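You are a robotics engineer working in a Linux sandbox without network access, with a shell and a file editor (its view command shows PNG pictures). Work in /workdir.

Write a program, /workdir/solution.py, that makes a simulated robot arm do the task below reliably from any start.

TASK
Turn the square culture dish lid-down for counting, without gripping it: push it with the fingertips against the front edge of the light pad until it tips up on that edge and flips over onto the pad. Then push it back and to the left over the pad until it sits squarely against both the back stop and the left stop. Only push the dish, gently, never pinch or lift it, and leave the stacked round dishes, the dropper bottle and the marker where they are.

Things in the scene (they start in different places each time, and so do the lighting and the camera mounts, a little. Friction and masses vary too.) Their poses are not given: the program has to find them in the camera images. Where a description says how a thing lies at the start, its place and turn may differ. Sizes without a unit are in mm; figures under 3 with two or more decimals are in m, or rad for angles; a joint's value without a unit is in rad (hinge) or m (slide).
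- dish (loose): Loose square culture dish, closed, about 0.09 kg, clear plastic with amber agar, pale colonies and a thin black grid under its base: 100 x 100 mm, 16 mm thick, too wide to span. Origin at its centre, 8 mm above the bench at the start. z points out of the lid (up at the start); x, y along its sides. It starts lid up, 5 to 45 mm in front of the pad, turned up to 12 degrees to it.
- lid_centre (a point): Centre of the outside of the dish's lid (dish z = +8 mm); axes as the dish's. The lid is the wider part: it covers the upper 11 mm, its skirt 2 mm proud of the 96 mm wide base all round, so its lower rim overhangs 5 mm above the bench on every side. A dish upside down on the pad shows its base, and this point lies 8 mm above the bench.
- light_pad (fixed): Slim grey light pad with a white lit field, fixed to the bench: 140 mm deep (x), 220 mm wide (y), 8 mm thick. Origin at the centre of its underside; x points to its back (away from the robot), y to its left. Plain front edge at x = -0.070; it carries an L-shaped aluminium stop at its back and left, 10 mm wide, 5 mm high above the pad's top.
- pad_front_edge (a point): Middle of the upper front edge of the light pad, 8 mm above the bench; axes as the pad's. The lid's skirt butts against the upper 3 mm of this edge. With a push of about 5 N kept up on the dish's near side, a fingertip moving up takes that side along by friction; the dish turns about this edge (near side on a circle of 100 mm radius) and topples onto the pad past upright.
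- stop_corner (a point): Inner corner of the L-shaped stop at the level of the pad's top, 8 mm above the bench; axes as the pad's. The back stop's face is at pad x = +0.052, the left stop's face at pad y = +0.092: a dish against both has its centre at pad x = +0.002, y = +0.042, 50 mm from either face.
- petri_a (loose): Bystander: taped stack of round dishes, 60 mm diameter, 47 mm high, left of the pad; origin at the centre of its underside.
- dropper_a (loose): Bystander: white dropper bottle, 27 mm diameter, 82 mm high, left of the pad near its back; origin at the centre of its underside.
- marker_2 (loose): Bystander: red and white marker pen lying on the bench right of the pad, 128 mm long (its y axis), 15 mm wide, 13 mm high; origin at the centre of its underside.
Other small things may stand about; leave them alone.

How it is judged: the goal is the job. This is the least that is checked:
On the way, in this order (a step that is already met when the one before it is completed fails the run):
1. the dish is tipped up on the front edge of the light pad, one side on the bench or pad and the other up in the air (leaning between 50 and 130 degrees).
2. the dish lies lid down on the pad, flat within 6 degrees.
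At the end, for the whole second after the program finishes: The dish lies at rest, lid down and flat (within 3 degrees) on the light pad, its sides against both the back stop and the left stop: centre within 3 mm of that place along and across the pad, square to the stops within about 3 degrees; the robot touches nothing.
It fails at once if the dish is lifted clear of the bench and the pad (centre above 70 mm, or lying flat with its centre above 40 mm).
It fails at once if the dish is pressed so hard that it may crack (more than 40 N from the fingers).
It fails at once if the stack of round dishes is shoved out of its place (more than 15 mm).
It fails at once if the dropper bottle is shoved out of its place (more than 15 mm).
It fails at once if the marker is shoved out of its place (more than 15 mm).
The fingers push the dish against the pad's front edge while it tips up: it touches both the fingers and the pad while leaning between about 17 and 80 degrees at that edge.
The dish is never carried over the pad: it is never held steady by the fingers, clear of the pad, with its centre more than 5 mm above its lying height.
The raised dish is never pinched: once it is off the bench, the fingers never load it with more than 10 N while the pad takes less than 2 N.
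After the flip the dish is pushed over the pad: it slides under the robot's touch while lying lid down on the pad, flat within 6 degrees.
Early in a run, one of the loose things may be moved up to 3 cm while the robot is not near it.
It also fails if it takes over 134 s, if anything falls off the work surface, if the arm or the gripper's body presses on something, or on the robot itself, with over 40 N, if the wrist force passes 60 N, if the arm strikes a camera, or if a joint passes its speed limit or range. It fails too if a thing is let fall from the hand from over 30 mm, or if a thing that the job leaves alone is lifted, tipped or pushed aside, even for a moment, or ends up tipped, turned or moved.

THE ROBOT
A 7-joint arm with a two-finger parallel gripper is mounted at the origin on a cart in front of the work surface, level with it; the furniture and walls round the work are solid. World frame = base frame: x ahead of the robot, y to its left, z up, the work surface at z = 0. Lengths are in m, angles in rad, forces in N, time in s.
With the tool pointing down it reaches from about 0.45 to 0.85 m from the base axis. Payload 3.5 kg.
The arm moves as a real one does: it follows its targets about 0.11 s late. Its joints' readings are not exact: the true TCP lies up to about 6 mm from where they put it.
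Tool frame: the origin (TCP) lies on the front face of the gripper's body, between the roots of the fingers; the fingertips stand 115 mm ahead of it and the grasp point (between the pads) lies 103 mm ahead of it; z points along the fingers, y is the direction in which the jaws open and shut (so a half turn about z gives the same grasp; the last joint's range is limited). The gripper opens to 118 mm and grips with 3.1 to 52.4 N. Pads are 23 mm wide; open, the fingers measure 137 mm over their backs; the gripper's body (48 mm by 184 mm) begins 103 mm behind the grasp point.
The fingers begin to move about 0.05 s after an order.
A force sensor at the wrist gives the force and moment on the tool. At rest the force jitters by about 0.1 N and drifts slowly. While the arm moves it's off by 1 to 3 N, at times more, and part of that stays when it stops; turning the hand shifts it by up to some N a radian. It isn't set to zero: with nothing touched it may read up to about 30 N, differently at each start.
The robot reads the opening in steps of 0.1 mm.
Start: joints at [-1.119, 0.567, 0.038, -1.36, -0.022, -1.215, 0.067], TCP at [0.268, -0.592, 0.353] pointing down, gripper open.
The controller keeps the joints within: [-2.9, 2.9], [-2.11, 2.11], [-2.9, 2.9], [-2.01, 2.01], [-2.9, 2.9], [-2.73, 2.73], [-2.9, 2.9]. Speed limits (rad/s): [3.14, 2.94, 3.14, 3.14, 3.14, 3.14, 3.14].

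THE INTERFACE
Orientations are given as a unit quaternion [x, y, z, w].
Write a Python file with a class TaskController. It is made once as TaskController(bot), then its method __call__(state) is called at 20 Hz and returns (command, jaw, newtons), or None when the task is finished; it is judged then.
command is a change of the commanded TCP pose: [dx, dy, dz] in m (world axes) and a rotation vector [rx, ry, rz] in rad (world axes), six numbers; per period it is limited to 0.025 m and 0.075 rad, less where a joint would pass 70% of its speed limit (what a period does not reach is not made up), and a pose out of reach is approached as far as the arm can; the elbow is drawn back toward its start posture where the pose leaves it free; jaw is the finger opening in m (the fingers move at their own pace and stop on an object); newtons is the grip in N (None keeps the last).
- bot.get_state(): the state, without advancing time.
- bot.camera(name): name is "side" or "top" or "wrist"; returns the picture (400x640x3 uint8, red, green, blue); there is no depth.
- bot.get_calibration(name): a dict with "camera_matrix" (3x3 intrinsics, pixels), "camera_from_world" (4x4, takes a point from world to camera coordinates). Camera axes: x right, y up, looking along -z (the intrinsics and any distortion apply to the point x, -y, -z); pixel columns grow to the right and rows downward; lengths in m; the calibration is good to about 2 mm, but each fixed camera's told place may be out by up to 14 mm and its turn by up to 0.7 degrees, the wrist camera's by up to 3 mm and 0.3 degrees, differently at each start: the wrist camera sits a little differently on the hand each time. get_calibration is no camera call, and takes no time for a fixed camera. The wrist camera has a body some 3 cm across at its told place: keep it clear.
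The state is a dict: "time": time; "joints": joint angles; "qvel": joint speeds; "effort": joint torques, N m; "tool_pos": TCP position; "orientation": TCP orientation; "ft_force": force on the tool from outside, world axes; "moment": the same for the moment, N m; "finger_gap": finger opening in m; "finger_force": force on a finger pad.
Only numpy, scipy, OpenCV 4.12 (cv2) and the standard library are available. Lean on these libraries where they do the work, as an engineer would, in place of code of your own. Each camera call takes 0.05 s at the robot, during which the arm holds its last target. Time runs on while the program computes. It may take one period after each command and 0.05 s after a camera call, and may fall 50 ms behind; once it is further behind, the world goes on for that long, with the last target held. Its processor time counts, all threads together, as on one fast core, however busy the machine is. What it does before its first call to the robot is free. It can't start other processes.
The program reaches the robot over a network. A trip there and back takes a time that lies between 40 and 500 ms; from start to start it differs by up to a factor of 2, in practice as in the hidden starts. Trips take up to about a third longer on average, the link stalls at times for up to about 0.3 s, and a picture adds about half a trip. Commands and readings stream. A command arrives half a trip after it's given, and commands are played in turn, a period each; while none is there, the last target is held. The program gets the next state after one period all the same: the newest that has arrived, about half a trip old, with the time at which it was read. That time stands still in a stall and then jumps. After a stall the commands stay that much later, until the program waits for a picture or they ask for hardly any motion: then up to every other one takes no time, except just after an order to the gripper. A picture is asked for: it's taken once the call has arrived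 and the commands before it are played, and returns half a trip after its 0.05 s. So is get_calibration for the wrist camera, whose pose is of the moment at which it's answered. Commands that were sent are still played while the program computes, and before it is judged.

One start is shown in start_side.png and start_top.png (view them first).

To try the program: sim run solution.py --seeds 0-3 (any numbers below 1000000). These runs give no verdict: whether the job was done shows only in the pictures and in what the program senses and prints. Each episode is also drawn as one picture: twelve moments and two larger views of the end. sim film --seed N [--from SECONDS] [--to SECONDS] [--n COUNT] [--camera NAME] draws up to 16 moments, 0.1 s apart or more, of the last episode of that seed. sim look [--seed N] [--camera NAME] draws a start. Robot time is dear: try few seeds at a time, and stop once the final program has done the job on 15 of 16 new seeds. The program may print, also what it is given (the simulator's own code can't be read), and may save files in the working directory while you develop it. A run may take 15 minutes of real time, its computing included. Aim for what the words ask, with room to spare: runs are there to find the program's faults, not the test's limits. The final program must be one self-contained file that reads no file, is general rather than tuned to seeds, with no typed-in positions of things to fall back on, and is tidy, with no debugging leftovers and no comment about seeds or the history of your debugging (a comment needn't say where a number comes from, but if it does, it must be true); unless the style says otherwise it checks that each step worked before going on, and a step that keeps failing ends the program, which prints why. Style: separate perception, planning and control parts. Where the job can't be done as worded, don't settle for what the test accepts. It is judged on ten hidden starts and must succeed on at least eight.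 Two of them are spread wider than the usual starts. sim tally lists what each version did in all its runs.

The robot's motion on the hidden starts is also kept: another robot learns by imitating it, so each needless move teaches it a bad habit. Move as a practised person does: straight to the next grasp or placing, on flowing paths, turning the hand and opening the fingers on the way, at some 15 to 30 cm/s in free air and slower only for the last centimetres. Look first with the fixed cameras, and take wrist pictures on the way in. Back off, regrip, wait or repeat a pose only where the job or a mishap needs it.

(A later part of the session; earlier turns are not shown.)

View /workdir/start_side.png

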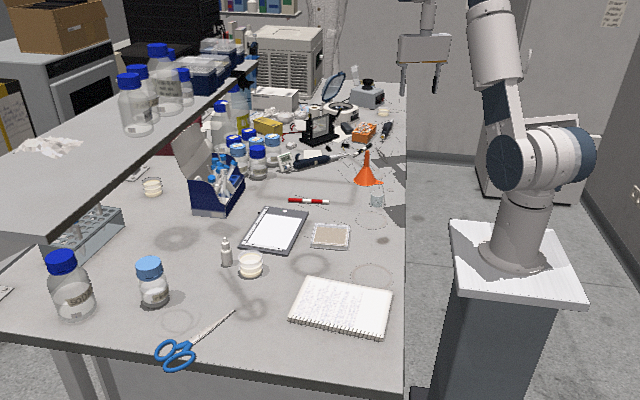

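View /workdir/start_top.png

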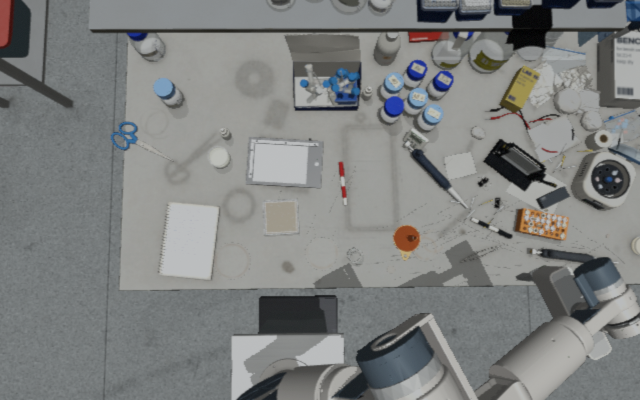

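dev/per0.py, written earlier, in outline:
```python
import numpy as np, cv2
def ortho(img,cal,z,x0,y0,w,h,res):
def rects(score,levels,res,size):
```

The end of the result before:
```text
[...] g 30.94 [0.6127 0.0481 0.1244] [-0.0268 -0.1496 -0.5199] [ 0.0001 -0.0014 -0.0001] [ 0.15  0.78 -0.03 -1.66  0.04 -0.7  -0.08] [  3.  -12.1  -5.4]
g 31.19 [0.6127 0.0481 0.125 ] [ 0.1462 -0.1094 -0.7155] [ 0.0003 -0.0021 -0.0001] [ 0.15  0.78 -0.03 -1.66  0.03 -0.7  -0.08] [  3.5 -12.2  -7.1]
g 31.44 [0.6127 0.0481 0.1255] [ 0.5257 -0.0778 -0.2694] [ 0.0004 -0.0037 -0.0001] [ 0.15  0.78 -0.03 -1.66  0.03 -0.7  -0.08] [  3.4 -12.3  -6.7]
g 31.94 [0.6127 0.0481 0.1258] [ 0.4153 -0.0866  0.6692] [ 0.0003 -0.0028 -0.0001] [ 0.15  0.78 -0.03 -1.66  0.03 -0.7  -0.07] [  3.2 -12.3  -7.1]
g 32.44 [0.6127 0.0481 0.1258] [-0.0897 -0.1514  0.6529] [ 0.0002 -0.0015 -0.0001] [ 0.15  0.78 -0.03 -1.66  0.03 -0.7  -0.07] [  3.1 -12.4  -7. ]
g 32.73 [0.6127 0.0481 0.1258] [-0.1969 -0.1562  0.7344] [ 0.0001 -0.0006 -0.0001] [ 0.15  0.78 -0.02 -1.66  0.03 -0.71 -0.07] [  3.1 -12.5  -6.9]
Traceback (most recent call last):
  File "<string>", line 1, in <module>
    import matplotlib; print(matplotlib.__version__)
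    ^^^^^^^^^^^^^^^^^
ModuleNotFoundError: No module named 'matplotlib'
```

```bash
cd /workdir; cat > dev/v3.py <<'E'
import numpy as np, cv2, pickle
from scipy.spatial.transform import Rotation as R
from scipy.optimize import least_squares
np.set_printoptions(precision=3,suppress=True,linewidth=200)
L=[]
for k in range(2):
    log,pics=pickle.load(open(f'data/p1_{k}.pkl','rb')); L+=log[::5]
    print('----',k)
    i0=[i for i,l in enumerate(log) if l['tag']=='g'][0]
    for i in range(i0-30,len(log),2):
        l=log[i]
        print(i,l['tag'],round(l['time'],2),round(l['cp'][2]*1e3,2),l['tool_pos']*1e3,l['ft_force'].round(1),l['effort'][[1,3,5]].round(1))
def fk(q,p):
    ax='zyzyzyz'; sg=[1,1,1,-1,1,-1,1]; r=R.identity(); pos=np.zeros(3)
    off=[[0,0,0],[0,0,p[0]],[0,0,0],[p[4],0,p[1]],[p[5],0,0],[0,0,p[2]],[p[6],0,0]]
    for a,s,qq,o in zip(ax,sg,q,off):
        pos=pos+r.apply(o); r=r*R.from_euler(a,s*qq)
    return pos+r.apply([0,0,p[3]])
s=least_squares(lambda p:np.concatenate([fk(l['joints'],p)-l['tool_pos'] for l in L]),[.3,.4,.4,.2,0,0,0]); print(s.x,np.abs(s.fun).max())
E
python3 dev/v3.py
```

View /workdir/w0.png

View /workdir/w1.png

```text
---- 0
410 f 30.15 123.07 [623.144  83.286 125.865] [  4.9  15.3 -27. ] [-60.    0.9   1.7]
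412 f 30.37 122.87 [623.168  83.289 125.531] [  5.1  15.4 -27. ] [-58.    0.9   1.7]
414 f 30.47 122.67 [623.182  83.292 125.385] [  5.2  15.5 -27.3] [-56.8   0.9   1.7]
416 f 30.58 122.47 [623.198  83.297 125.219] [  5.1  15.3 -27.3] [-55.3   0.9   1.6]
418 f 30.71 122.27 [623.217  83.3   125.048] [  5.1  15.5 -27.2] [-53.3   0.8   1.7]
420 f 30.8 122.07 [623.233  83.303 124.929] [  5.1  15.4 -27.3] [-51.4   0.9   1.8]
422 f 30.89 121.87 [623.25   83.306 124.813] [  5.   15.4 -27. ] [-49.4   0.8   1.7]
424 f 31.01 121.67 [623.273  83.313 124.668] [  5.2  15.5 -27.1] [-46.7   0.9   1.6]
426 f 31.09 121.47 [623.29   83.314 124.571] [  5.2  15.3 -27.3] [-44.5   0.8   1.6]
428 f 31.16 121.27 [623.303  83.318 124.493] [  5.1  15.6 -27.1] [-42.6   1.    1.7]
430 f 31.25 121.07 [623.323  83.322 124.389] [  5.3  15.4 -27.3] [-39.8   0.9   1.7]
432 f 31.4 120.87 [623.358  83.328 124.225] [  5.1  15.4 -27. ] [-34.7   0.9   1.6]
434 f 31.49 120.67 [623.38   83.332 124.13 ] [  5.1  15.4 -26.9] [-31.2   0.9   1.6]
436 f 31.6 120.47 [623.406  83.337 124.018] [  5.2  15.3 -27.1] [-26.8   0.9   1.7]
438 f 31.69 120.27 [623.43   83.34  123.895] [  5.1  15.6 -26.9] [-25.    0.8   1.6]
440 g 31.81 120.17 [623.458  83.348 123.709] [  2.3  16.3 -13.3] [-22.4   0.3   1.9]
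442 g 31.82 120.17 [623.46   83.347 123.707] [  2.4  16.2 -13.2] [-22.2   0.2   1.8]
444 g 31.99 120.17 [623.51   83.362 123.673] [-2.2 15.9 -6.2] [-19.4  -1.    2.4]
446 g 32.1 120.17 [623.509  83.365 123.637] [-2.5 16.6  0.4] [-18.1  -1.1   2.7]
448 g 32.17 120.17 [623.523  83.374 123.631] [-4.  16.4  2.4] [-17.7  -1.3   2.8]
450 g 32.31 120.17 [623.53   83.378 123.625] [-4.5 16.3  3.5] [-16.9  -1.6   2.8]
452 g 32.41 120.17 [623.552  83.385 123.612] [-7.1 16.6  7.4] [-17.   -2.    3.1]
454 g 32.49 120.17 [623.541  83.383 123.59 ] [-6.1 17.1 11.6] [-17.3  -1.6   3. ]
456 g 32.55 120.17 [623.548  83.393 123.583] [-7.1 16.7 13.2] [-17.5  -1.9   3.2]
458 g 32.67 120.17 [623.563  83.397 123.574] [-8.5 16.9 15.5] [-18.   -2.2   3.1]
460 g 34.01 120.18 [623.634  83.418 123.542] [-11.8  16.9  24.7] [-20.   -3.3   3.4]
462 g 34.08 120.24 [623.632  83.419 123.54 ] [-11.6  17.1  24.8] [-20.1  -3.2   3.4]
464 g 34.2 120.34 [623.632  83.418 123.54 ] [-11.8  17.1  24.8] [-20.   -3.2   3.5]
466 g 34.33 120.5 [623.633  83.419 123.542] [-12.   17.1  24.8] [-19.9  -3.2   3.5]
468 g 34.42 120.69 [623.633  83.418 123.542] [-11.8  17.   24.8] [-20.   -3.4   3.4]
470 g 34.47 120.91 [623.633  83.418 123.542] [-11.8  17.   24.7] [-20.   -3.2   3.4]
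472 g 34.58 121.16 [623.633  83.421 123.54 ] [-11.8  16.9  24.7] [-20.6  -3.5   3.4]
474 g 34.72 121.44 [623.633  83.418 123.541] [-12.   16.9  25. ] [-21.9  -3.5   3.4]
476 g 34.83 121.72 [623.65   83.466 123.539] [-12.   16.6  25.5] [-23.1  -3.5   3.4]
478 g 34.89 122.02 [623.66   83.44  123.534] [-11.4  17.2  26.7] [-23.9  -3.4   3.4]
480 g 35.02 122.32 [623.669  83.417 123.525] [-11.3  17.1  28.3] [-25.9  -3.5   3.4]
482 g 35.07 122.62 [623.672  83.414 123.524] [-11.   17.3  28.7] [-27.3  -3.7   3.3]
484 g 35.21 122.91 [623.689  83.441 123.518] [-11.4  17.5  29.9] [-29.9  -3.6   3. ]
486 g 35.32 123.18 [623.696  83.445 123.519] [-10.5  17.5  29.8] [-32.2  -3.6   3. ]
488 g 35.39 123.43 [623.698  83.443 123.552] [-9.8 16.8 22. ] [-32.4  -3.6   2.7]
490 g 35.52 123.66 [623.71   83.437 123.547] [-9.5 17.1 23. ] [-35.5  -3.4   2.7]
492 g 35.62 123.85 [623.715  83.435 123.576] [-9.  16.5 16.5] [-35.6  -3.4   2.4]
494 g 35.73 124.0 [623.724  83.431 123.576] [-7.9 16.7 16.2] [-38.6  -3.3   2.3]
496 g 35.83 124.11 [623.729  83.431 123.574] [-7.4 16.9 15.9] [-40.4  -3.3   2.2]
498 g 35.92 124.16 [623.704  83.427 123.603] [-3.6 16.7  8.9] [-40.7  -2.6   2. ]
500 g 36.02 124.17 [623.714  83.425 123.615] [-4.  16.2  6.8] [-42.7  -2.8   1.8]
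502 g 36.12 124.17 [623.721  83.422 123.627] [-4.3 16.2  4. ] [-44.1  -2.7   1.6]
504 g 36.23 124.17 [623.717  83.414 123.628] [-3.6 16.3  3.8] [-45.   -1.8   1.4]
506 g 36.3 124.17 [623.705  83.421 123.641] [-1.8 16.3  0.4] [-45.4  -2.3   1.5]
508 g 36.42 124.17 [623.713  83.415 123.634] [-2.8 16.2  1.9] [-46.1  -2.3   1.3]
510 g 36.52 124.17 [623.718  83.416 123.632] [-3.2 16.3  2.8] [-46.4  -2.4   1.3]
512 g 36.61 124.17 [623.722  83.417 123.629] [-3.7 16.3  3.3] [-46.5  -2.4   1.3]
514 g 36.68 124.17 [623.725  83.417 123.626] [-4.1 16.2  4. ] [-46.6  -2.5   1.3]
516 g 36.83 124.17 [623.732  83.419 123.622] [-4.6 16.4  5.2] [-46.7  -2.6   1.3]
518 g 36.92 124.17 [623.736  83.419 123.619] [-5.1 16.3  5.9] [-46.9  -2.7   1.3]
---- 1
397 f 26.43 124.66 [612.671  47.916 126.309] [  3.3 -12.3  -7. ] [-61.3   0.7   1.6]
399 f 26.5 124.46 [612.671  47.915 126.159] [  3.4 -12.2  -7.1] [-61.4   0.6   1.7]
401 f 26.59 124.26 [612.671  47.915 125.975] [  3.3 -12.1  -7. ] [-61.3   0.7   1.6]
403 f 26.73 124.06 [612.671  47.916 125.691] [  3.2 -12.3  -6.8] [-61.3   0.6   1.7]
405 f 26.83 123.86 [612.671  47.916 125.492] [  3.2 -12.2  -6.9] [-61.2   0.6   1.7]
407 f 26.93 123.66 [612.67   47.916 125.291] [  3.3 -12.3  -6.8] [-61.3   0.7   1.6]
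409 f 27.03 123.46 [612.671  47.915 125.093] [  3.3 -12.1  -6.9] [-61.3   0.8   1.7]
411 f 27.13 123.26 [612.67   47.916 124.891] [  3.5 -12.4  -6.9] [-61.3   0.7   1.7]
413 f 27.19 123.06 [612.671  47.914 124.776] [  3.4 -12.2  -6.8] [-61.3   0.7   1.7]
415 f 27.33 122.86 [612.671  47.916 124.491] [  3.4 -12.4  -6.9] [-61.3   0.6   1.7]
417 f 27.43 122.66 [612.671  47.916 124.29 ] [  3.3 -12.3  -7. ] [-61.2   0.5   1.7]
419 f 27.53 122.46 [612.671  47.915 124.092] [  3.4 -12.2  -7. ] [-61.2   0.6   1.6]
421 f 27.62 122.26 [612.672  47.917 123.909] [  3.4 -12.4  -6.9] [-61.3   0.7   1.5]
423 f 27.72 122.06 [612.684  47.915 123.825] [  2.9 -12.2  -4.8] [-60.2   0.4   1.8]
425 f 27.82 121.86 [612.688  47.912 123.798] [  2.3 -12.1  -2.2] [-58.6   0.2   2. ]
427 g 27.93 121.76 [612.695  47.911 123.77 ] [  1.9 -12.    0.3] [-57.2  -0.1   2.2]
429 g 28.02 121.76 [612.7    47.91  123.756] [  1.4 -12.    1.8] [-56.3  -0.3   2.4]
431 g 28.13 121.76 [612.707  47.909 123.738] [  1.1 -12.    3.9] [-55.   -0.4   2.5]
433 g 28.23 121.76 [612.713  47.909 123.724] [  0.6 -11.9   5.7] [-54.   -0.6   2.7]
435 g 28.33 121.76 [612.719  47.909 123.72 ] [  0.5 -12.1   6.5] [-53.6  -0.8   2.9]
437 g 28.43 121.76 [612.715  47.908 123.719] [  0.2 -11.9   6.3] [-53.6  -0.6   2.8]
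439 g 28.53 121.76 [612.714  47.909 123.721] [  0.3 -11.9   6.5] [-53.5  -0.6   2.9]
441 g 28.63 121.76 [612.713  47.907 123.72 ] [  0.3 -11.8   6.5] [-53.6  -0.7   2.8]
443 g 28.73 121.76 [612.713  47.908 123.72 ] [  0.3 -11.9   6.5] [-53.6  -0.7   2.8]
445 g 28.82 121.76 [612.713  47.909 123.719] [  0.4 -11.9   6.5] [-53.5  -0.7   2.8]
447 g 29.76 121.77 [612.71   47.905 123.719] [  0.3 -12.    6.4] [-53.5  -0.7   2.8]
449 g 29.89 121.83 [612.71   47.906 123.719] [  0.3 -12.    6.7] [-53.5  -0.6   2.8]
451 g 29.98 121.94 [612.711  47.904 123.72 ] [  0.3 -12.    6.4] [-53.4  -0.8   2.7]
453 g 30.08 122.09 [612.709  47.905 123.717] [  0.2 -11.8   6.6] [-53.6  -0.7   2.8]
455 g 30.19 122.28 [612.71   47.904 123.719] [  0.2 -12.    6.6] [-54.4  -1.    2.7]
457 g 30.29 122.51 [612.738  47.961 123.716] [ -1.  -12.8   8.8] [-55.6  -1.3   3. ]
459 g 30.39 122.76 [612.707  47.927 123.745] [  1.2 -12.    3.7] [-54.   -0.6   2.7]
461 g 30.49 123.03 [612.695  47.91  123.746] [  1.1 -12.    3. ] [-55.3  -0.3   2.4]
463 g 30.59 123.32 [612.693  47.908 123.762] [  1.5 -12.1   1.4] [-56.4  -0.3   2.4]
465 g 30.69 123.61 [612.687  47.908 123.782] [  2.3 -12.   -0.8] [-57.6  -0.1   2.3]
467 g 30.79 123.91 [612.68   47.908 123.806] [  2.8 -12.2  -3. ] [-58.8   0.1   2.2]
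469 g 30.89 124.21 [612.67   47.908 123.814] [  2.6 -12.1  -3.5] [-59.3   0.4   2. ]
471 g 30.99 124.5 [612.656  47.905 123.856] [  3.3 -12.5  -6.1] [-60.7   0.6   1.7]
473 g 31.07 124.77 [612.67   47.918 123.934] [  3.5 -12.2  -7.1] [-61.7   0.8   1.6]
475 g 31.19 125.02 [612.829  47.943 124.307] [  3.5 -12.2  -7.1] [-61.3   0.6   1.1]
477 g 31.28 125.25 [612.978  47.951 124.687] [  3.4 -12.4  -6.9] [-61.2   0.7   0.9]
479 g 31.39 125.44 [613.14   47.967 125.088] [  3.2 -12.2  -6.8] [-61.1   0.6   0.2]
481 g 31.48 125.59 [613.262  47.983 125.38 ] [  3.3 -12.   -6.8] [-61.2   0.6  -0.3]
483 g 31.59 125.7 [613.399  47.998 125.689] [  3.4 -12.2  -7. ] [-61.1   0.4  -1. ]
485 g 31.68 125.76 [613.504  48.009 125.924] [  3.3 -12.4  -7. ] [-61.1   0.3  -1.6]
487 g 31.77 125.76 [613.425  48.    126.133] [  3.3 -12.5  -6.9] [-61.    0.2  -1.7]
489 g 31.89 125.76 [613.142  47.969 126.354] [  3.3 -12.2  -6.9] [-61.   -0.2  -1.7]
491 g 31.98 125.76 [613.076  47.965 126.481] [  3.2 -12.1  -6.9] [-60.9  -0.6  -1.6]
493 g 32.06 125.76 [613.045  47.963 126.574] [  3.3 -12.4  -7. ] [-60.9  -1.   -1.6]
495 g 32.18 125.76 [612.546  47.896 126.391] [  3.1 -12.2  -7. ] [-61.1   1.   -1.8]
497 g 32.29 125.76 [612.521  47.891 126.371] [  3.3 -12.3  -6.8] [-61.    0.9  -1.7]
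499 g 32.39 125.76 [612.57   47.899 126.401] [  3.4 -12.3  -6.9] [-61.    1.1  -1.9]
501 g 32.48 125.76 [612.613  47.905 126.43 ] [  3.2 -12.2  -7. ] [-61.    1.2  -1.9]
503 g 32.59 125.76 [612.663  47.912 126.461] [  3.1 -12.3  -7.2] [-61.1   1.1  -2. ]
505 g 32.69 125.76 [612.546  47.901 126.486] [  3.  -12.5  -7. ] [-60.9   1.1  -1.7]
[ 0.252  0.508  0.401  0.139 -0.015  0.068 -0.045] 0.05235490241917651
```

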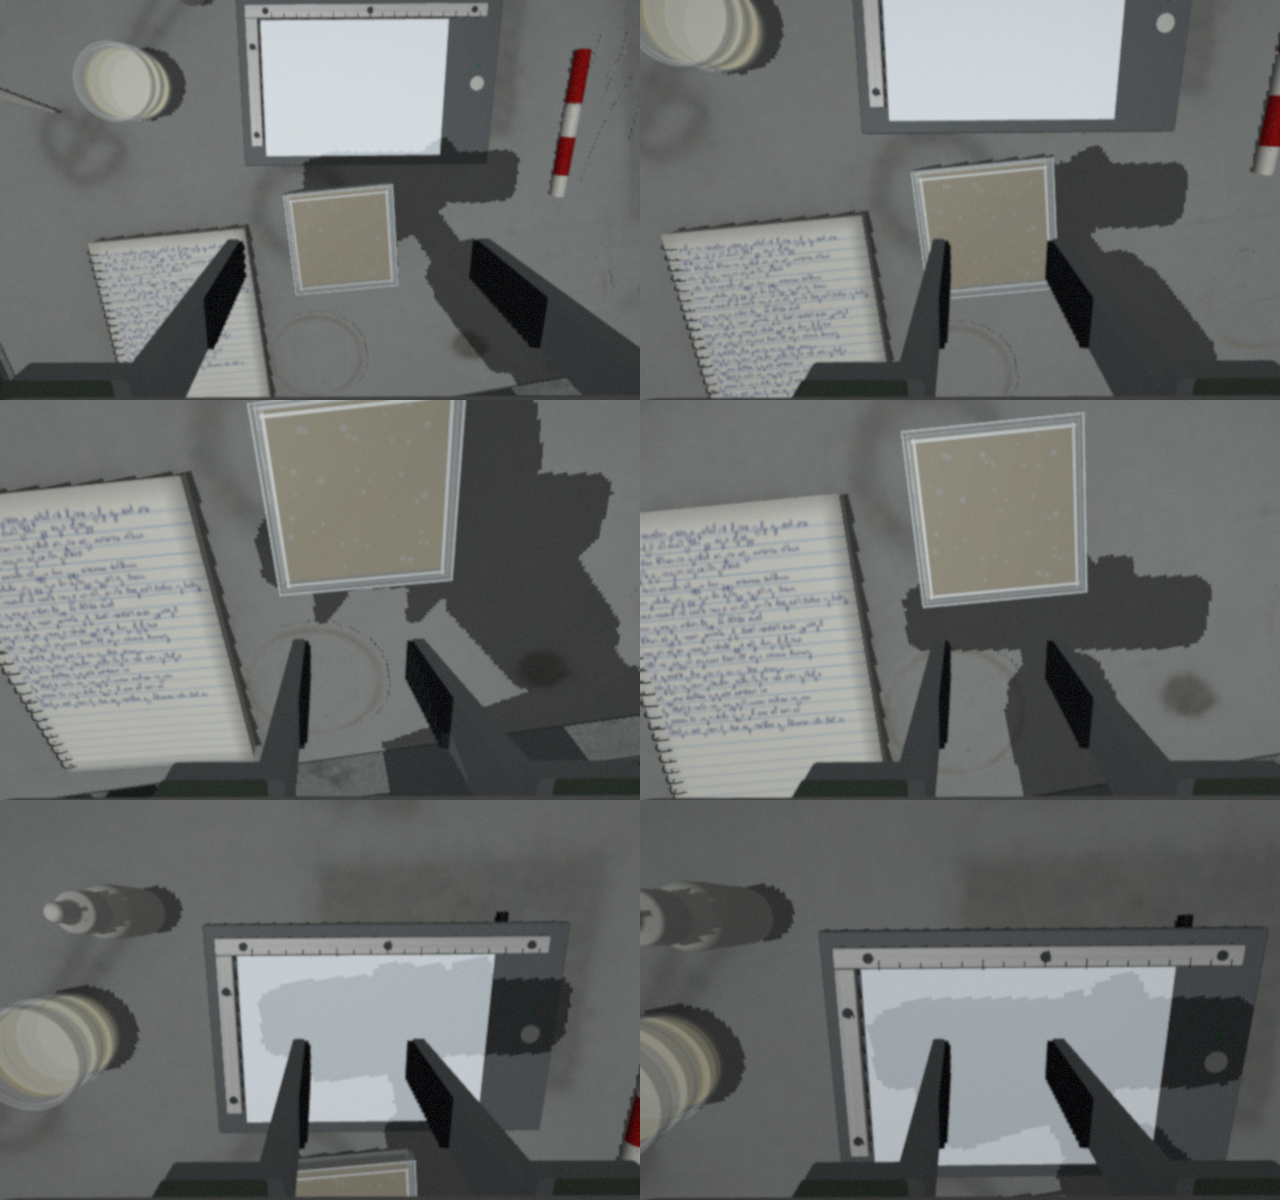

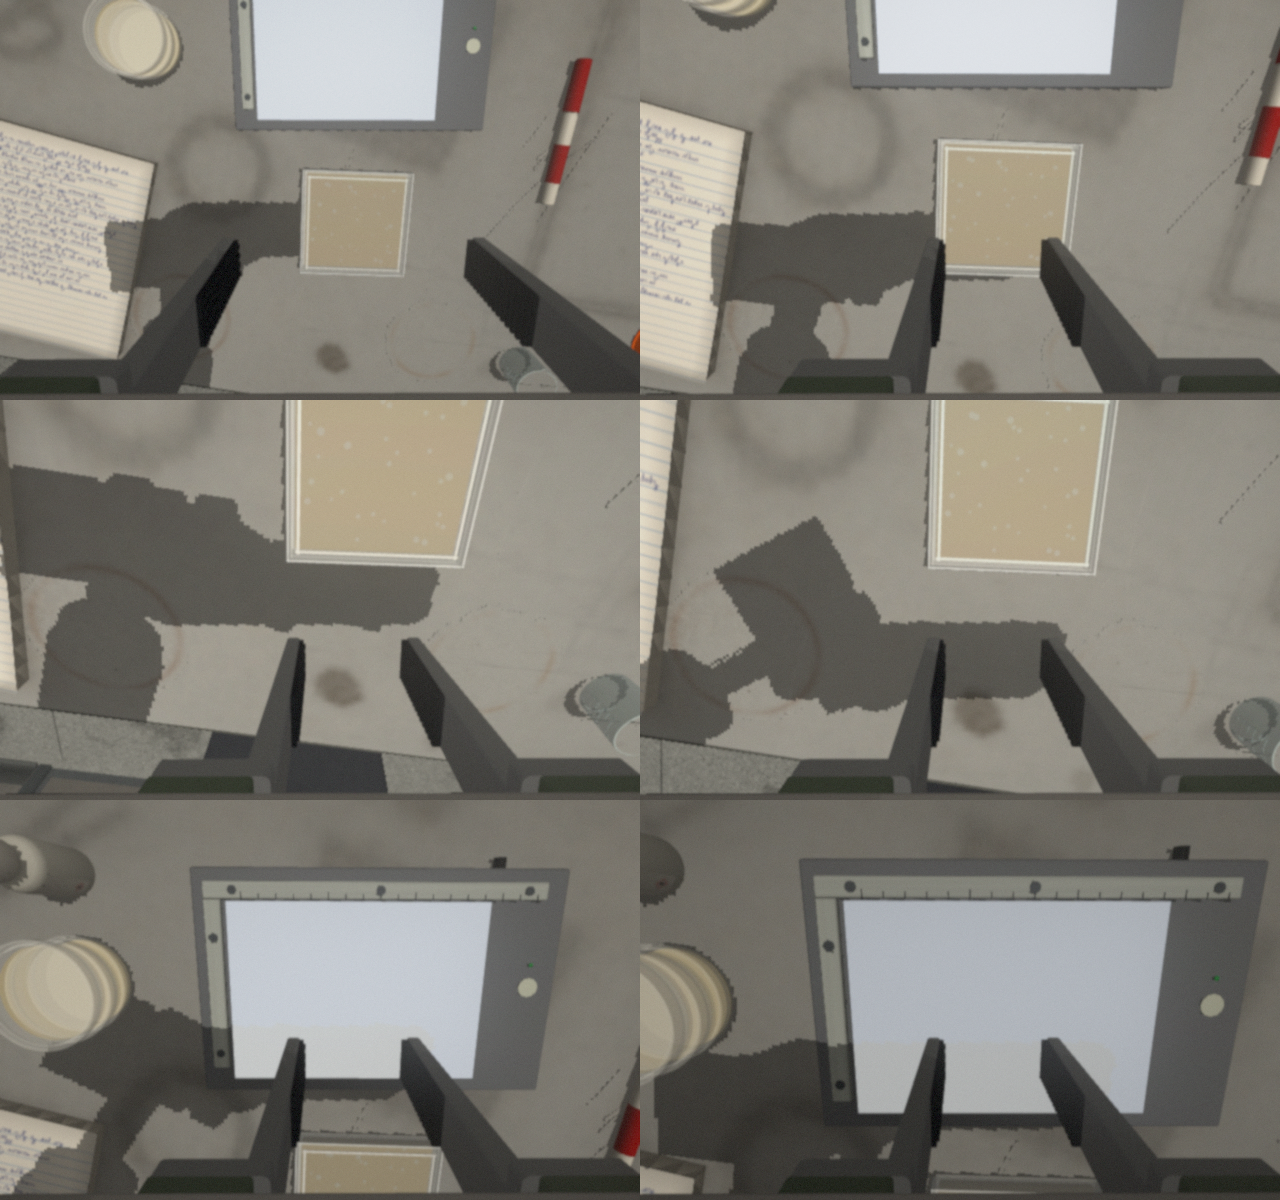

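```bash
cd /workdir; cat > dev/kin.py <<'E'
import numpy as np, pickle, itertools
from scipy.spatial.transform import Rotation as R
np.set_printoptions(precision=4,suppress=True,linewidth=200)
L=[]
for k in range(2):
    log,pics=pickle.load(open(f'data/p1_{k}.pkl','rb')); L+=log[::3]
Q=np.array([l['joints'] for l in L]); P=np.array([l['tool_pos'] for l in L]); O=R.from_quat([l['orientation'] for l in L])
res=[]
for sg in itertools.product([1,-1],repeat=6):
    sg=(1,)+sg; r=R.identity(len(Q)); Rs=[]
    for j,a in enumerate('zyzyzyz'):
        r=r*R.from_euler(a,sg[j]*Q[:,j]); Rs.append(r.as_matrix())
    d=r.inv()*O; m=d.mean(); res.append(((d*m.inv()).magnitude().max(),sg,m.as_rotvec(),Rs))
res.sort(key=lambda x:x[0]); e,sg,m,Rs=res[0]; print(e,sg,m,res[1][:2])
cols=[np.tile([0,0,1.],(len(Q),1))]; names=['z0']
for j,cs in enumerate(['xy','xz','xy','xz','xy','xz','xy']):
    for c in cs: cols.append(Rs[j][:,:,'xyz'.index(c)]); names.append(f'{j+1}{c}')
A=np.stack(cols,-1).reshape(-1,len(cols)); x=np.linalg.lstsq(A,P.ravel(),rcond=None)[0]; print(dict(zip(names,x.round(4))),np.abs(A@x-P.ravel()).max())
E
python3 dev/kin.py
```

```text
7.128857929071092e-16 (1, 1, 1, -1, 1, -1, 1) [ 0.     -0.      3.1416] (np.float64(0.4569883504995083), (1, -1, 1, 1, 1, 1, 1))
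{'z0': np.float64(0.283), '1x': np.float64(0.0), '1y': np.float64(0.0827), '2x': np.float64(0.0), '2z': np.float64(0.5143), '3x': np.float64(-0.0), '3y': np.float64(-0.0692), '4x': np.float64(-0.0), '4z': np.float64(0.3945), '5x': np.float64(-0.0), '5y': np.float64(-0.0459), '6x': np.float64(-0.0), '6z': np.float64(0.2249), '7x': np.float64(0.0), '7y': np.float64(-0.0)} 1.1102230246251565e-15
```

```bash
cd /workdir; cat > dev/v4.py <<'E'
import numpy as np, cv2, pickle,sys
sys.path.insert(0,'dev')
from per0 import *
ims=[]
for k in range(2):
    log,pics=pickle.load(open(f'data/p1_{k}.pkl','rb'))
    f,d,_,_=coarse(pics[0][1],pics[0][2])
    W=[p for p in pics if p[0]=='wrist']
    row=[]
    for i in (1,5):
        _,im,cal,st,tag=W[i]
        K=cal['camera_matrix'];P=K@np.diag([1,-1,-1])@cal['camera_from_world'][:3]
        c,s=np.cos(f[2]),np.sin(f[2]); T=np.array([[c,-s,0,f[0]],[s,c,0,f[1]],[0,0,1,0],[0,0,0,1]])
        res=1/3000
        H=P@T@np.array([[0,-res,.1+(-.12 if 0 else 0)],[-res,0,.12],[0,0,.008],[0,0,1]])
        row.append(cv2.warpPerspective(im,H,(780,600),flags=cv2.INTER_CUBIC|cv2.WARP_INVERSE_MAP))
    ims.append(np.hstack(row))
cv2.imwrite('a.png',np.vstack(ims)[...,::-1])
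ims=[]
for k in range(4):
    d=pickle.load(open(f'data/p0_{k}.pkl','rb')); im=(255*(d['wrist']/255.)**.6).astype(np.uint8)
    ims.append(np.hstack([cv2.resize(im[225:300,x:x+90],None,fx=4,fy=4,interpolation=cv2.INTER_CUBIC) for x in (180,445)]))
cv2.imwrite('b.png',np.vstack([np.hstack(ims[:2]),np.hstack(ims[2:])])[...,::-1])
E
python3 dev/v4.py
```

View /workdir/a.png

View /workdir/b.png

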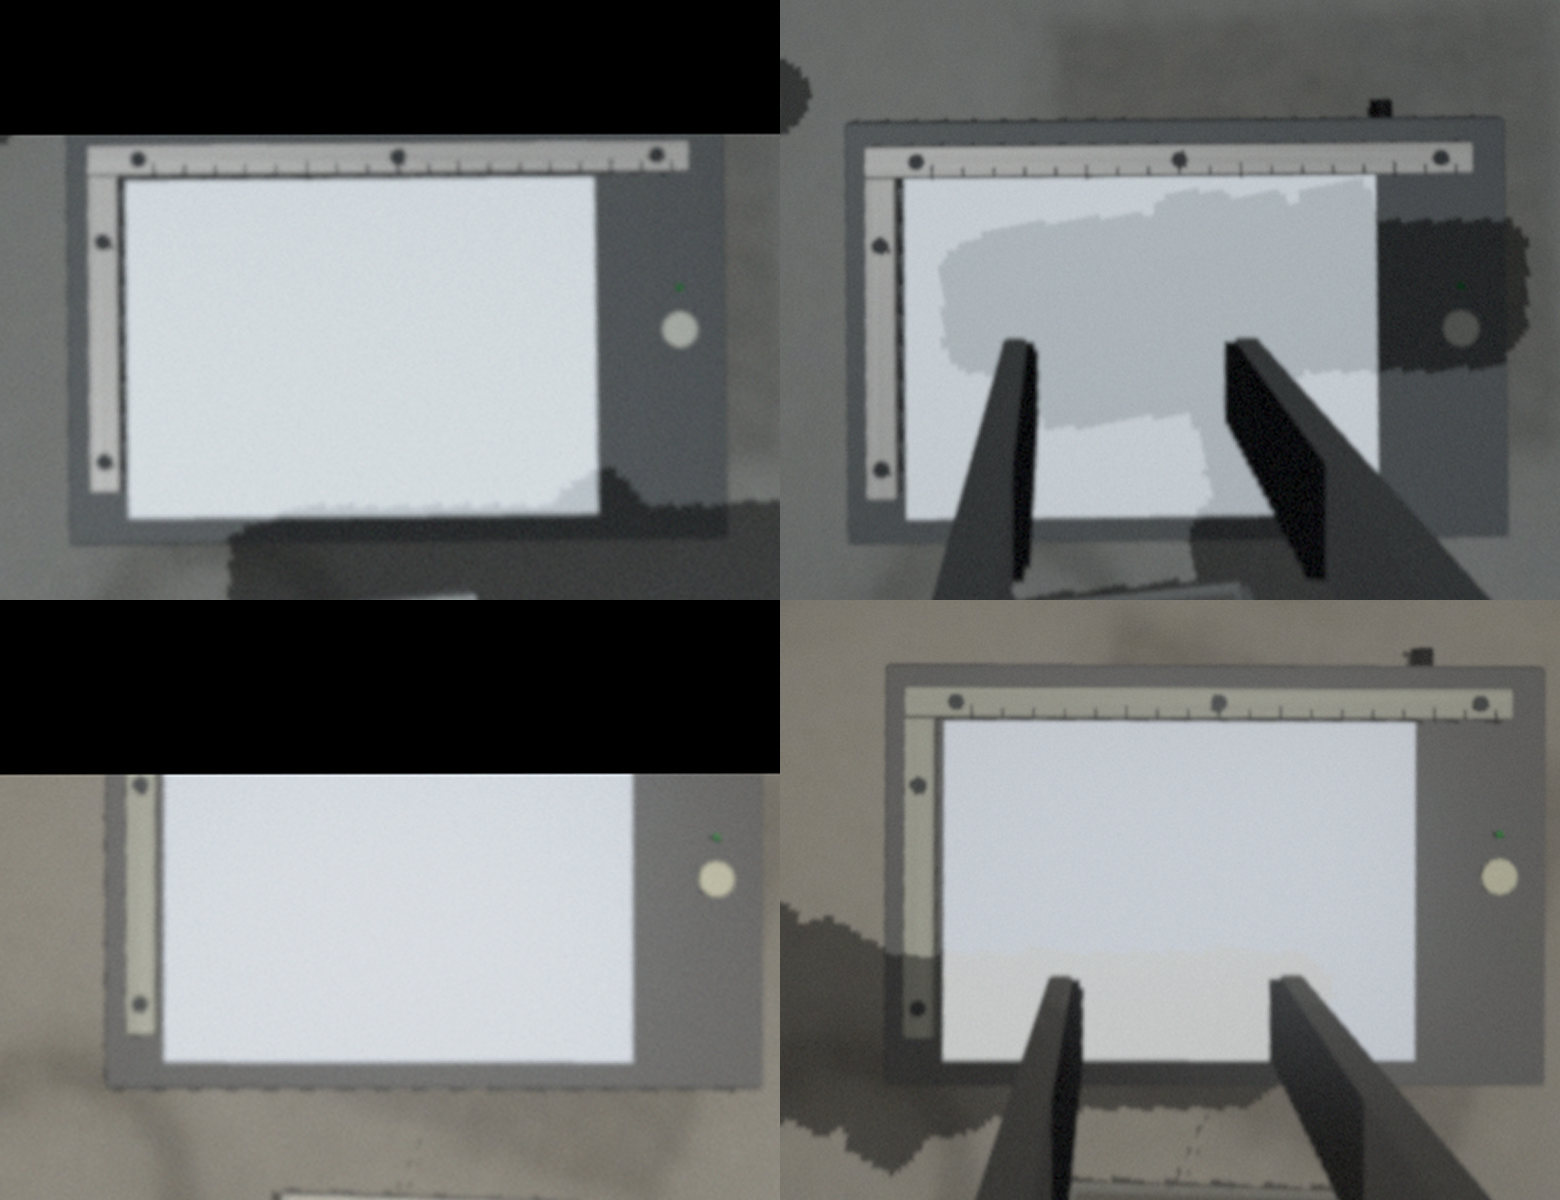

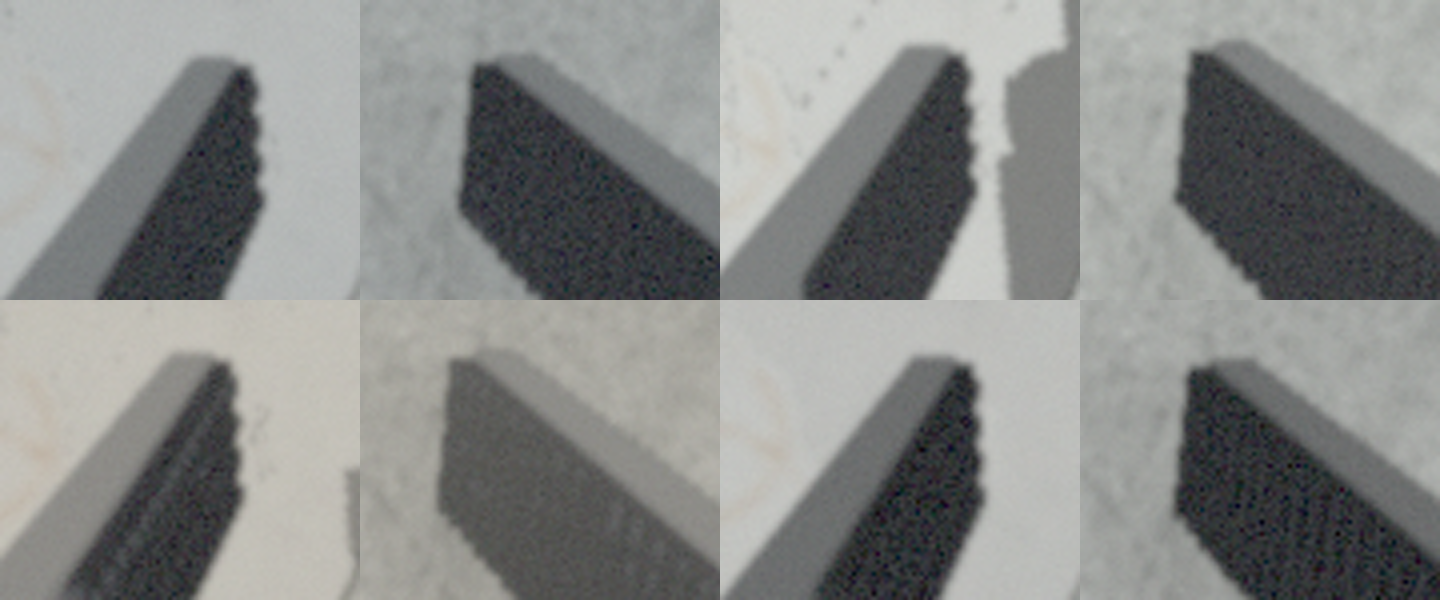

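```bash
cd /workdir; cat > dev/per1.py <<'E'
import numpy as np, cv2
from collections import namedtuple
from scipy.optimize import least_squares
from scipy.spatial.transform import Rotation as R
from scipy.ndimage import map_coordinates

PAD_TOP=.008
FIELD_SIZE=(.113,.158); FIELD_CENTRE=np.array([-.0055,.012,PAD_TOP])
AGAR_SIZE=(.088,.088); AGAR_Z=.008

class Frame(namedtuple('Frame','x y z yaw')):
    @property
    def rot(s): return R.from_euler('z',s.yaw)
    def to_world(s,p): return s.rot.apply(p)+s[:3]
    def to_local(s,p): return s.rot.inv().apply(np.asarray(p)-s[:3])
    def shifted(s,p,turn=0.): return Frame(*s.to_world(p),s.yaw+turn)

class View:
    def __init__(s,image,K,cam_from_world):
        s.image=image.astype(np.float32); s.P=K@np.diag([1.,-1,-1])@cam_from_world[:3]
    def project(s,p):
        q=p@s.P[:,:3].T+s.P[:,3]; return q[...,:2]/q[...,2:]
    def bright(s): return s.image.mean(2)
    def amber(s):
        i=cv2.GaussianBlur(s.image,(0,0),.7); return (i[...,0]-i[...,2])/(i[...,0]+i[...,2]+30)
    def plan(s,ch,frame,half,res):
        n=(np.array(half)*2/res).astype(int)
        G=np.vstack([np.c_[frame.rot.as_matrix()[:,:2]*res,frame.to_world([-half[0],-half[1],0])],[0,0,1]])
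        return cv2.warpPerspective(ch,s.P@G,tuple(n.tolist()),flags=cv2.INTER_LINEAR|cv2.WARP_INVERSE_MAP)

def find_rect(view,ch,around,half,size,levels,res=.0015):
    plan=view.plan(ch,around,half,res); best=(np.inf,None)
    for t in levels:
        m=cv2.morphologyEx((plan>t).astype(np.uint8),cv2.MORPH_OPEN,np.ones((5,5),np.uint8))
        for c in cv2.findContours(m,cv2.RETR_EXTERNAL,cv2.CHAIN_APPROX_SIMPLE)[0]:
            a=cv2.contourArea(c)
            if a*res*res<.5*size[0]*size[1]: continue
            (cx,cy),(w,h),ang=cv2.minAreaRect(c)
            if ang>45: ang-=90;w,h=h,w
            e=abs(w*res/size[0]-1)+abs(h*res/size[1]-1)+1-a/(w*h)
            if e<best[0]: best=(e,around.shifted([cx*res-half[0],cy*res-half[1],0],np.radians(ang)))
    return best

def fit_rect(view,ch,guess,size,reach,free=False):
    N=np.repeat([[1.,0,0],[-1,0,0],[0,1,0],[0,-1,0]],30,0); t=np.tile(np.linspace(-.9,.9,30),4)[:,None]
    half=np.r_[size,0]/2; pts=(N+t*N[:,[1,0,2]])*half
    f=guess
    for r in reach:
        s=np.arange(-r,r+1e-9,.00025)
        uv=view.project(f.to_world((pts[:,None]+s[:,None]*N[:,None]).reshape(-1,3)))
        prof=map_coordinates(ch,uv.T[::-1],order=1,cval=np.nan).reshape(len(pts),-1)
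        ok=np.isfinite(prof).all(1); prof=np.nan_to_num(prof)
        drop=-np.gradient(cv2.GaussianBlur(prof,(13,1),2),axis=1)
        peak=drop.max(1); w=np.clip(drop-.5*peak[:,None],0,None)*(abs(s-s[drop.argmax(1)][:,None])<.002)
        ok&=peak>.4*np.median(peak[ok])
        off=(w@s)[ok]/w.sum(1)[ok]; n=N[ok]; p=pts[ok]
        seen=view.project(f.to_world(p+off[:,None]*n))
        nu=view.project(f.to_world(p+.001*n[:,[1,0,2]]))-view.project(f.to_world(p)); nu=nu[:,::-1]*[1,-1]/np.linalg.norm(nu,axis=1)[:,None]
        mk=lambda v:Frame(v[0],v[1],v[3] if free else guess.z,v[2])
        sol=least_squares(lambda v:((view.project(mk(v).to_world(p))-seen)*nu).sum(1),[f.x,f.y,f.yaw]+[f.z]*free,loss='cauchy',f_scale=.5,x_scale=.01)
        f=mk(sol.x)
    return f,(abs(sol.fun)<1).sum()/len(pts),np.median(abs(sol.fun))
E
cat > dev/v5.py <<'E'
import pickle,sys,time
sys.path.insert(0,'dev')
from per1 import *
np.set_printoptions(precision=4,suppress=True,linewidth=200)
for k in range(2):
    log,pics=pickle.load(open(f'data/p1_{k}.pkl','rb'))
    V=lambda p:View(p[1],p[2]['camera_matrix'],p[2]['camera_from_world'])
    v=V(pics[0]); e,f=find_rect(v,v.bright(),Frame(.65,0,.008,0),(.25,.35),FIELD_SIZE,range(120,250,10)); print(e,f)
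    W=[p for p in pics if p[0]=='wrist']
    for i in (1,2,5,6):
        t=time.time(); v=V(W[i]); g,a,b=fit_rect(v,v.bright(),f,FIELD_SIZE,(.02,.006,.003),True); print(i,np.array(g),a,b,time.time()-t)
        if i==1: pad=g.shifted(-FIELD_CENTRE)
    for i in (1,2,3,4):
        v=V(W[i]); ch=v.amber(); ar=pad.shifted([-.14,0,AGAR_Z]); m=np.median(ch)
        e,d=find_rect(v,ch,ar,(.13,.15),AGAR_SIZE,m+np.arange(.01,.1,.01))
        g,a,b=fit_rect(v,ch,d,AGAR_SIZE,(.006,.004),True)
        h,a,b=fit_rect(v,ch,d,AGAR_SIZE,(.006,.004))
        print('dish',i,round(e,3),pad.to_local(d[:3]),round(d.yaw-pad.yaw,3),pad.to_local(g[:3]),pad.to_local(h[:3]),round(h.yaw-pad.yaw,3),a,b)
E
python3 dev/v5.py
```

```text
0.06579893963038641 Frame(x=np.float64(0.6266077117919922), y=np.float64(0.07255871582031254), z=np.float64(0.008), yaw=np.float64(-0.2030451273039848))
1 [ 0.6115  0.0751  0.006  -0.1934] 1.0 0.1594339403321507 0.05278515815734863
2 [ 0.6149  0.075   0.0077 -0.1938] 0.5916666666666667 0.055288447621723295 0.03481483459472656
5 [ 0.6116  0.0754  0.0079 -0.1942] 0.8833333333333333 0.13930380559842204 0.023823976516723633
6 [ 0.6116  0.0751  0.0083 -0.193 ] 0.8833333333333333 0.14485066379054423 0.02510809898376465
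dish 1 0.054 [-0.1443  0.0212  0.008 ] 0.093 [-0.1467  0.0208  0.0033] [-0.1436  0.0212  0.008 ] 0.095 0.75 0.38122050781616423
dish 2 0.126 [-0.1413  0.0213  0.008 ] 0.096 [-0.1426  0.0202  0.0043] [-0.1419  0.0212  0.008 ] 0.094 0.5916666666666667 0.4847496939576065
dish 3 0.088 [-0.1408  0.0198  0.008 ] 0.093 [-0.1391  0.0203  0.0129] [-0.1411  0.0187  0.008 ] 0.09 0.5 0.2695681778988551
dish 4 0.068 [-0.1402  0.0184  0.008 ] 0.087 [-0.1401  0.0186  0.0105] [-0.1405  0.018   0.008 ] 0.088 0.5 0.7747751031822478
0.04941701996606929 Frame(x=np.float64(0.6303580093383789), y=np.float64(0.06115600585937503), z=np.float64(0.008), yaw=np.float64(0.17985352158324777))
1 [0.635  0.0487 0.0048 0.1797] 0.6916666666666667 0.05496174816525052 0.03661298751831055
2 [0.6376 0.0484 0.0068 0.1789] 0.45 0.038359735824175074 0.037036895751953125
5 [0.6357 0.0487 0.0074 0.176 ] 0.9 0.1320574985077712 0.044194698333740234
6 [0.6354 0.0484 0.0077 0.1786] 0.825 0.1463080703323521 0.037525177001953125
dish 1 0.052 [-0.1595  0.0017  0.008 ] -0.037 [-0.1613  0.001   0.0033] [-0.1591  0.0014  0.008 ] -0.035 0.75 0.3740286293723475
dish 2 0.097 [-0.1573  0.0006  0.008 ] -0.038 [-0.1573  0.0005  0.0083] [-0.1573  0.0005  0.008 ] -0.04 0.875 0.3575989820829992
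dish 3 0.16 [-0.1635  0.      0.008 ] 0.0 [-0.1568  0.0004  0.0116] [-0.1581  0.0006  0.008 ] -0.037 0.475 0.11013644554421659
dish 4 0.073 [-0.1537  0.0002  0.008 ] -0.038 [-0.1539  0.0007  0.0112] [-0.1544 -0.0003  0.008 ] -0.042 0.5 0.13158381331156122
```

```bash
cd /workdir; cp dev/per1.py dev/probe2.py; cat >> dev/probe2.py <<'E'
import pickle,os
R0=R.from_matrix([[0,-1,0],[-1,0,0],[0,0,-1]])
def ori(yaw,lean=0): return R.from_euler('z',yaw)*R.from_euler('y',lean)*R0
GAP=.06
EDGE=np.array([0,-(.02+.0095),.115])
class TaskController:
    def __init__(s,bot):
        s.bot=bot; st=bot.get_state(); s.st=st; s.r=R.from_quat(st['orientation']); s.p=st['tool_pos'].copy(); s.jaw=.118; s.N=3.1
        s.log=[];s.pics=[]; s.g=s.run(); s.tag=''
    def pic(s,c):
        im=s.bot.camera(c); st=s.bot.get_state(); cal=s.bot.get_calibration(c); s.pics.append((c,im,cal,st,s.tag)); return View(im,cal['camera_matrix'],cal['camera_from_world'])
    def tip(s): return s.p+s.r.apply(EDGE)
    def move(s,tip,r,T,smooth=True):
        p0=s.tip(); r0=s.r; dr=(r*r0.inv()).as_rotvec(); n=int(T*20)
        for i in range(1,n+1):
            u=i/n
            if smooth:u=u*u*(3-2*u)
            rr=R.from_rotvec(dr*u)*r0
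            yield p0+(np.array(tip)-p0)*u-rr.apply(EDGE),rr
    def wait(s,T):
        for i in range(int(T*20)): yield s.p,s.r
    def run(s):
        v=s.pic('top'); e,f=find_rect(v,v.bright(),Frame(.65,0,.008,0),(.25,.35),FIELD_SIZE,range(120,250,10))
        pad=f.shifted(-FIELD_CENTRE); s.tag='a'
        yield from s.move(pad.to_world([-.10,.02,.13]),ori(pad.yaw,.12),3.5); yield from s.wait(.3); v=s.pic('wrist')
        f,a,b=fit_rect(v,v.bright(),f,FIELD_SIZE,(.02,.006,.003),True); pad=f.shifted(-FIELD_CENTRE); print(pad,a,b)
        ch=v.amber(); e,d=find_rect(v,ch,pad.shifted([-.14,0,AGAR_Z]),(.13,.15),AGAR_SIZE,np.median(ch)+np.arange(.01,.1,.01))
        dl=pad.to_local(d[:3]); print(dl,d.yaw-pad.yaw); s.pad=pad; s.dish=d
        s.jaw=GAP; s.tag='b'
        yield from s.move(d.to_world([-.075,0,.03]),ori(d.yaw,.3),1.5)
        yield from s.move(d.to_world([-.07,0,.001]),ori(d.yaw,.3),.7)
        s.tag='c'; y=dl[1]-.04*np.sin(d.yaw-pad.yaw)*-1
        L=.2
        yield from s.move(pad.to_world([-.184,y,.009]),ori(pad.yaw,L),2.5); yield from s.wait(.5)
        s.tag='d'; f0=s.st['ft_force'].copy()
        for i in range(100):
            yield s.p+pad.rot.apply([.00015,0,0]),s.r
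            if np.linalg.norm(s.st['ft_force']-f0)>15: print('stiff'); break
        s.tag='e'; yield from s.wait(1); s.pic('wrist'); s.pic('side')
        if s.st['finger_gap']>GAP-.004: return
        s.tag='f'; n=160
        for i in range(1,n+1):
            th=np.radians(104)*i/n; r=ori(pad.yaw,L+.3*np.clip((th-.5)/1.1,0,1))
            p=pad.to_world([-.07-.1*np.cos(th)+.001*np.sin(th),y,.008+.1*np.sin(th)+.001*np.cos(th)])
            yield p-r.apply(EDGE),r
        s.tag='g'; yield from s.wait(1); s.pic('wrist'); s.pic('side')
        yield from s.move(pad.to_world([-.0,y,.13]),ori(pad.yaw,0),1.5); yield from s.wait(.5); s.pic('wrist')
    def __call__(s,st):
        s.st=st
        s.log.append(dict(st,cp=s.p.copy(),cq=s.r.as_quat(),tag=s.tag))
        try: p,r=next(s.g)
        except StopIteration:
            pickle.dump((s.log,s.pics,tuple(s.pad)),open(f'/workdir/data/p2_{s.pad.y*1000:.0f}.pkl','wb')); return None
        c=np.r_[p-s.p,(r*s.r.inv()).as_rotvec()]; s.p,s.r=p,r
        return c,s.jaw,s.N
E
time sim run dev/probe2.py --seeds 0-1; ls data
```

```text
seed 0: ran (34.87 s)
  peaks (forces smoothed over 0.04 s; joint_speed as a share of its limit): {'wrist_N': 23.75, 'joint_speed': 0.29}
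  printed:
    Frame(x=np.float64(0.6166585826467477), y=np.float64(0.06519612924045068), z=np.float64(-0.00040351776632670776), yaw=np.float64(-0.19304525706876158)) 0.8916666666666667 0.15279382282344145
    [-0.14342425  0.02285866  0.008     ] 0.09347677949183472
seed 1: ran (32.31 s)
  peaks (forces smoothed over 0.04 s; joint_speed as a share of its limit): {'wrist_N': 16.15, 'joint_speed': 0.24}
  printed:
    Frame(x=np.float64(0.6461161347440431), y=np.float64(0.03475551755345785), z=np.float64(-0.001363985137248335), yaw=np.float64(0.17621296575343645)) 0.9166666666666666 0.17290688819678
    [-0.1588261  0.0033688  0.008    ] -0.03569914178029418
seed 0 drawn, picture: /workdir/pics/film_8_0.png
seed 1 drawn, picture: /workdir/pics/film_8_1.png
2 run
p0_0.pkl
p0_1.pkl
p0_2.pkl
p0_3.pkl
p1_0.pkl
p1_1.pkl
p2_35.pkl
p2_65.pkl

real	1m1.760s
user	0m0.065s
sys	0m0.009s
```

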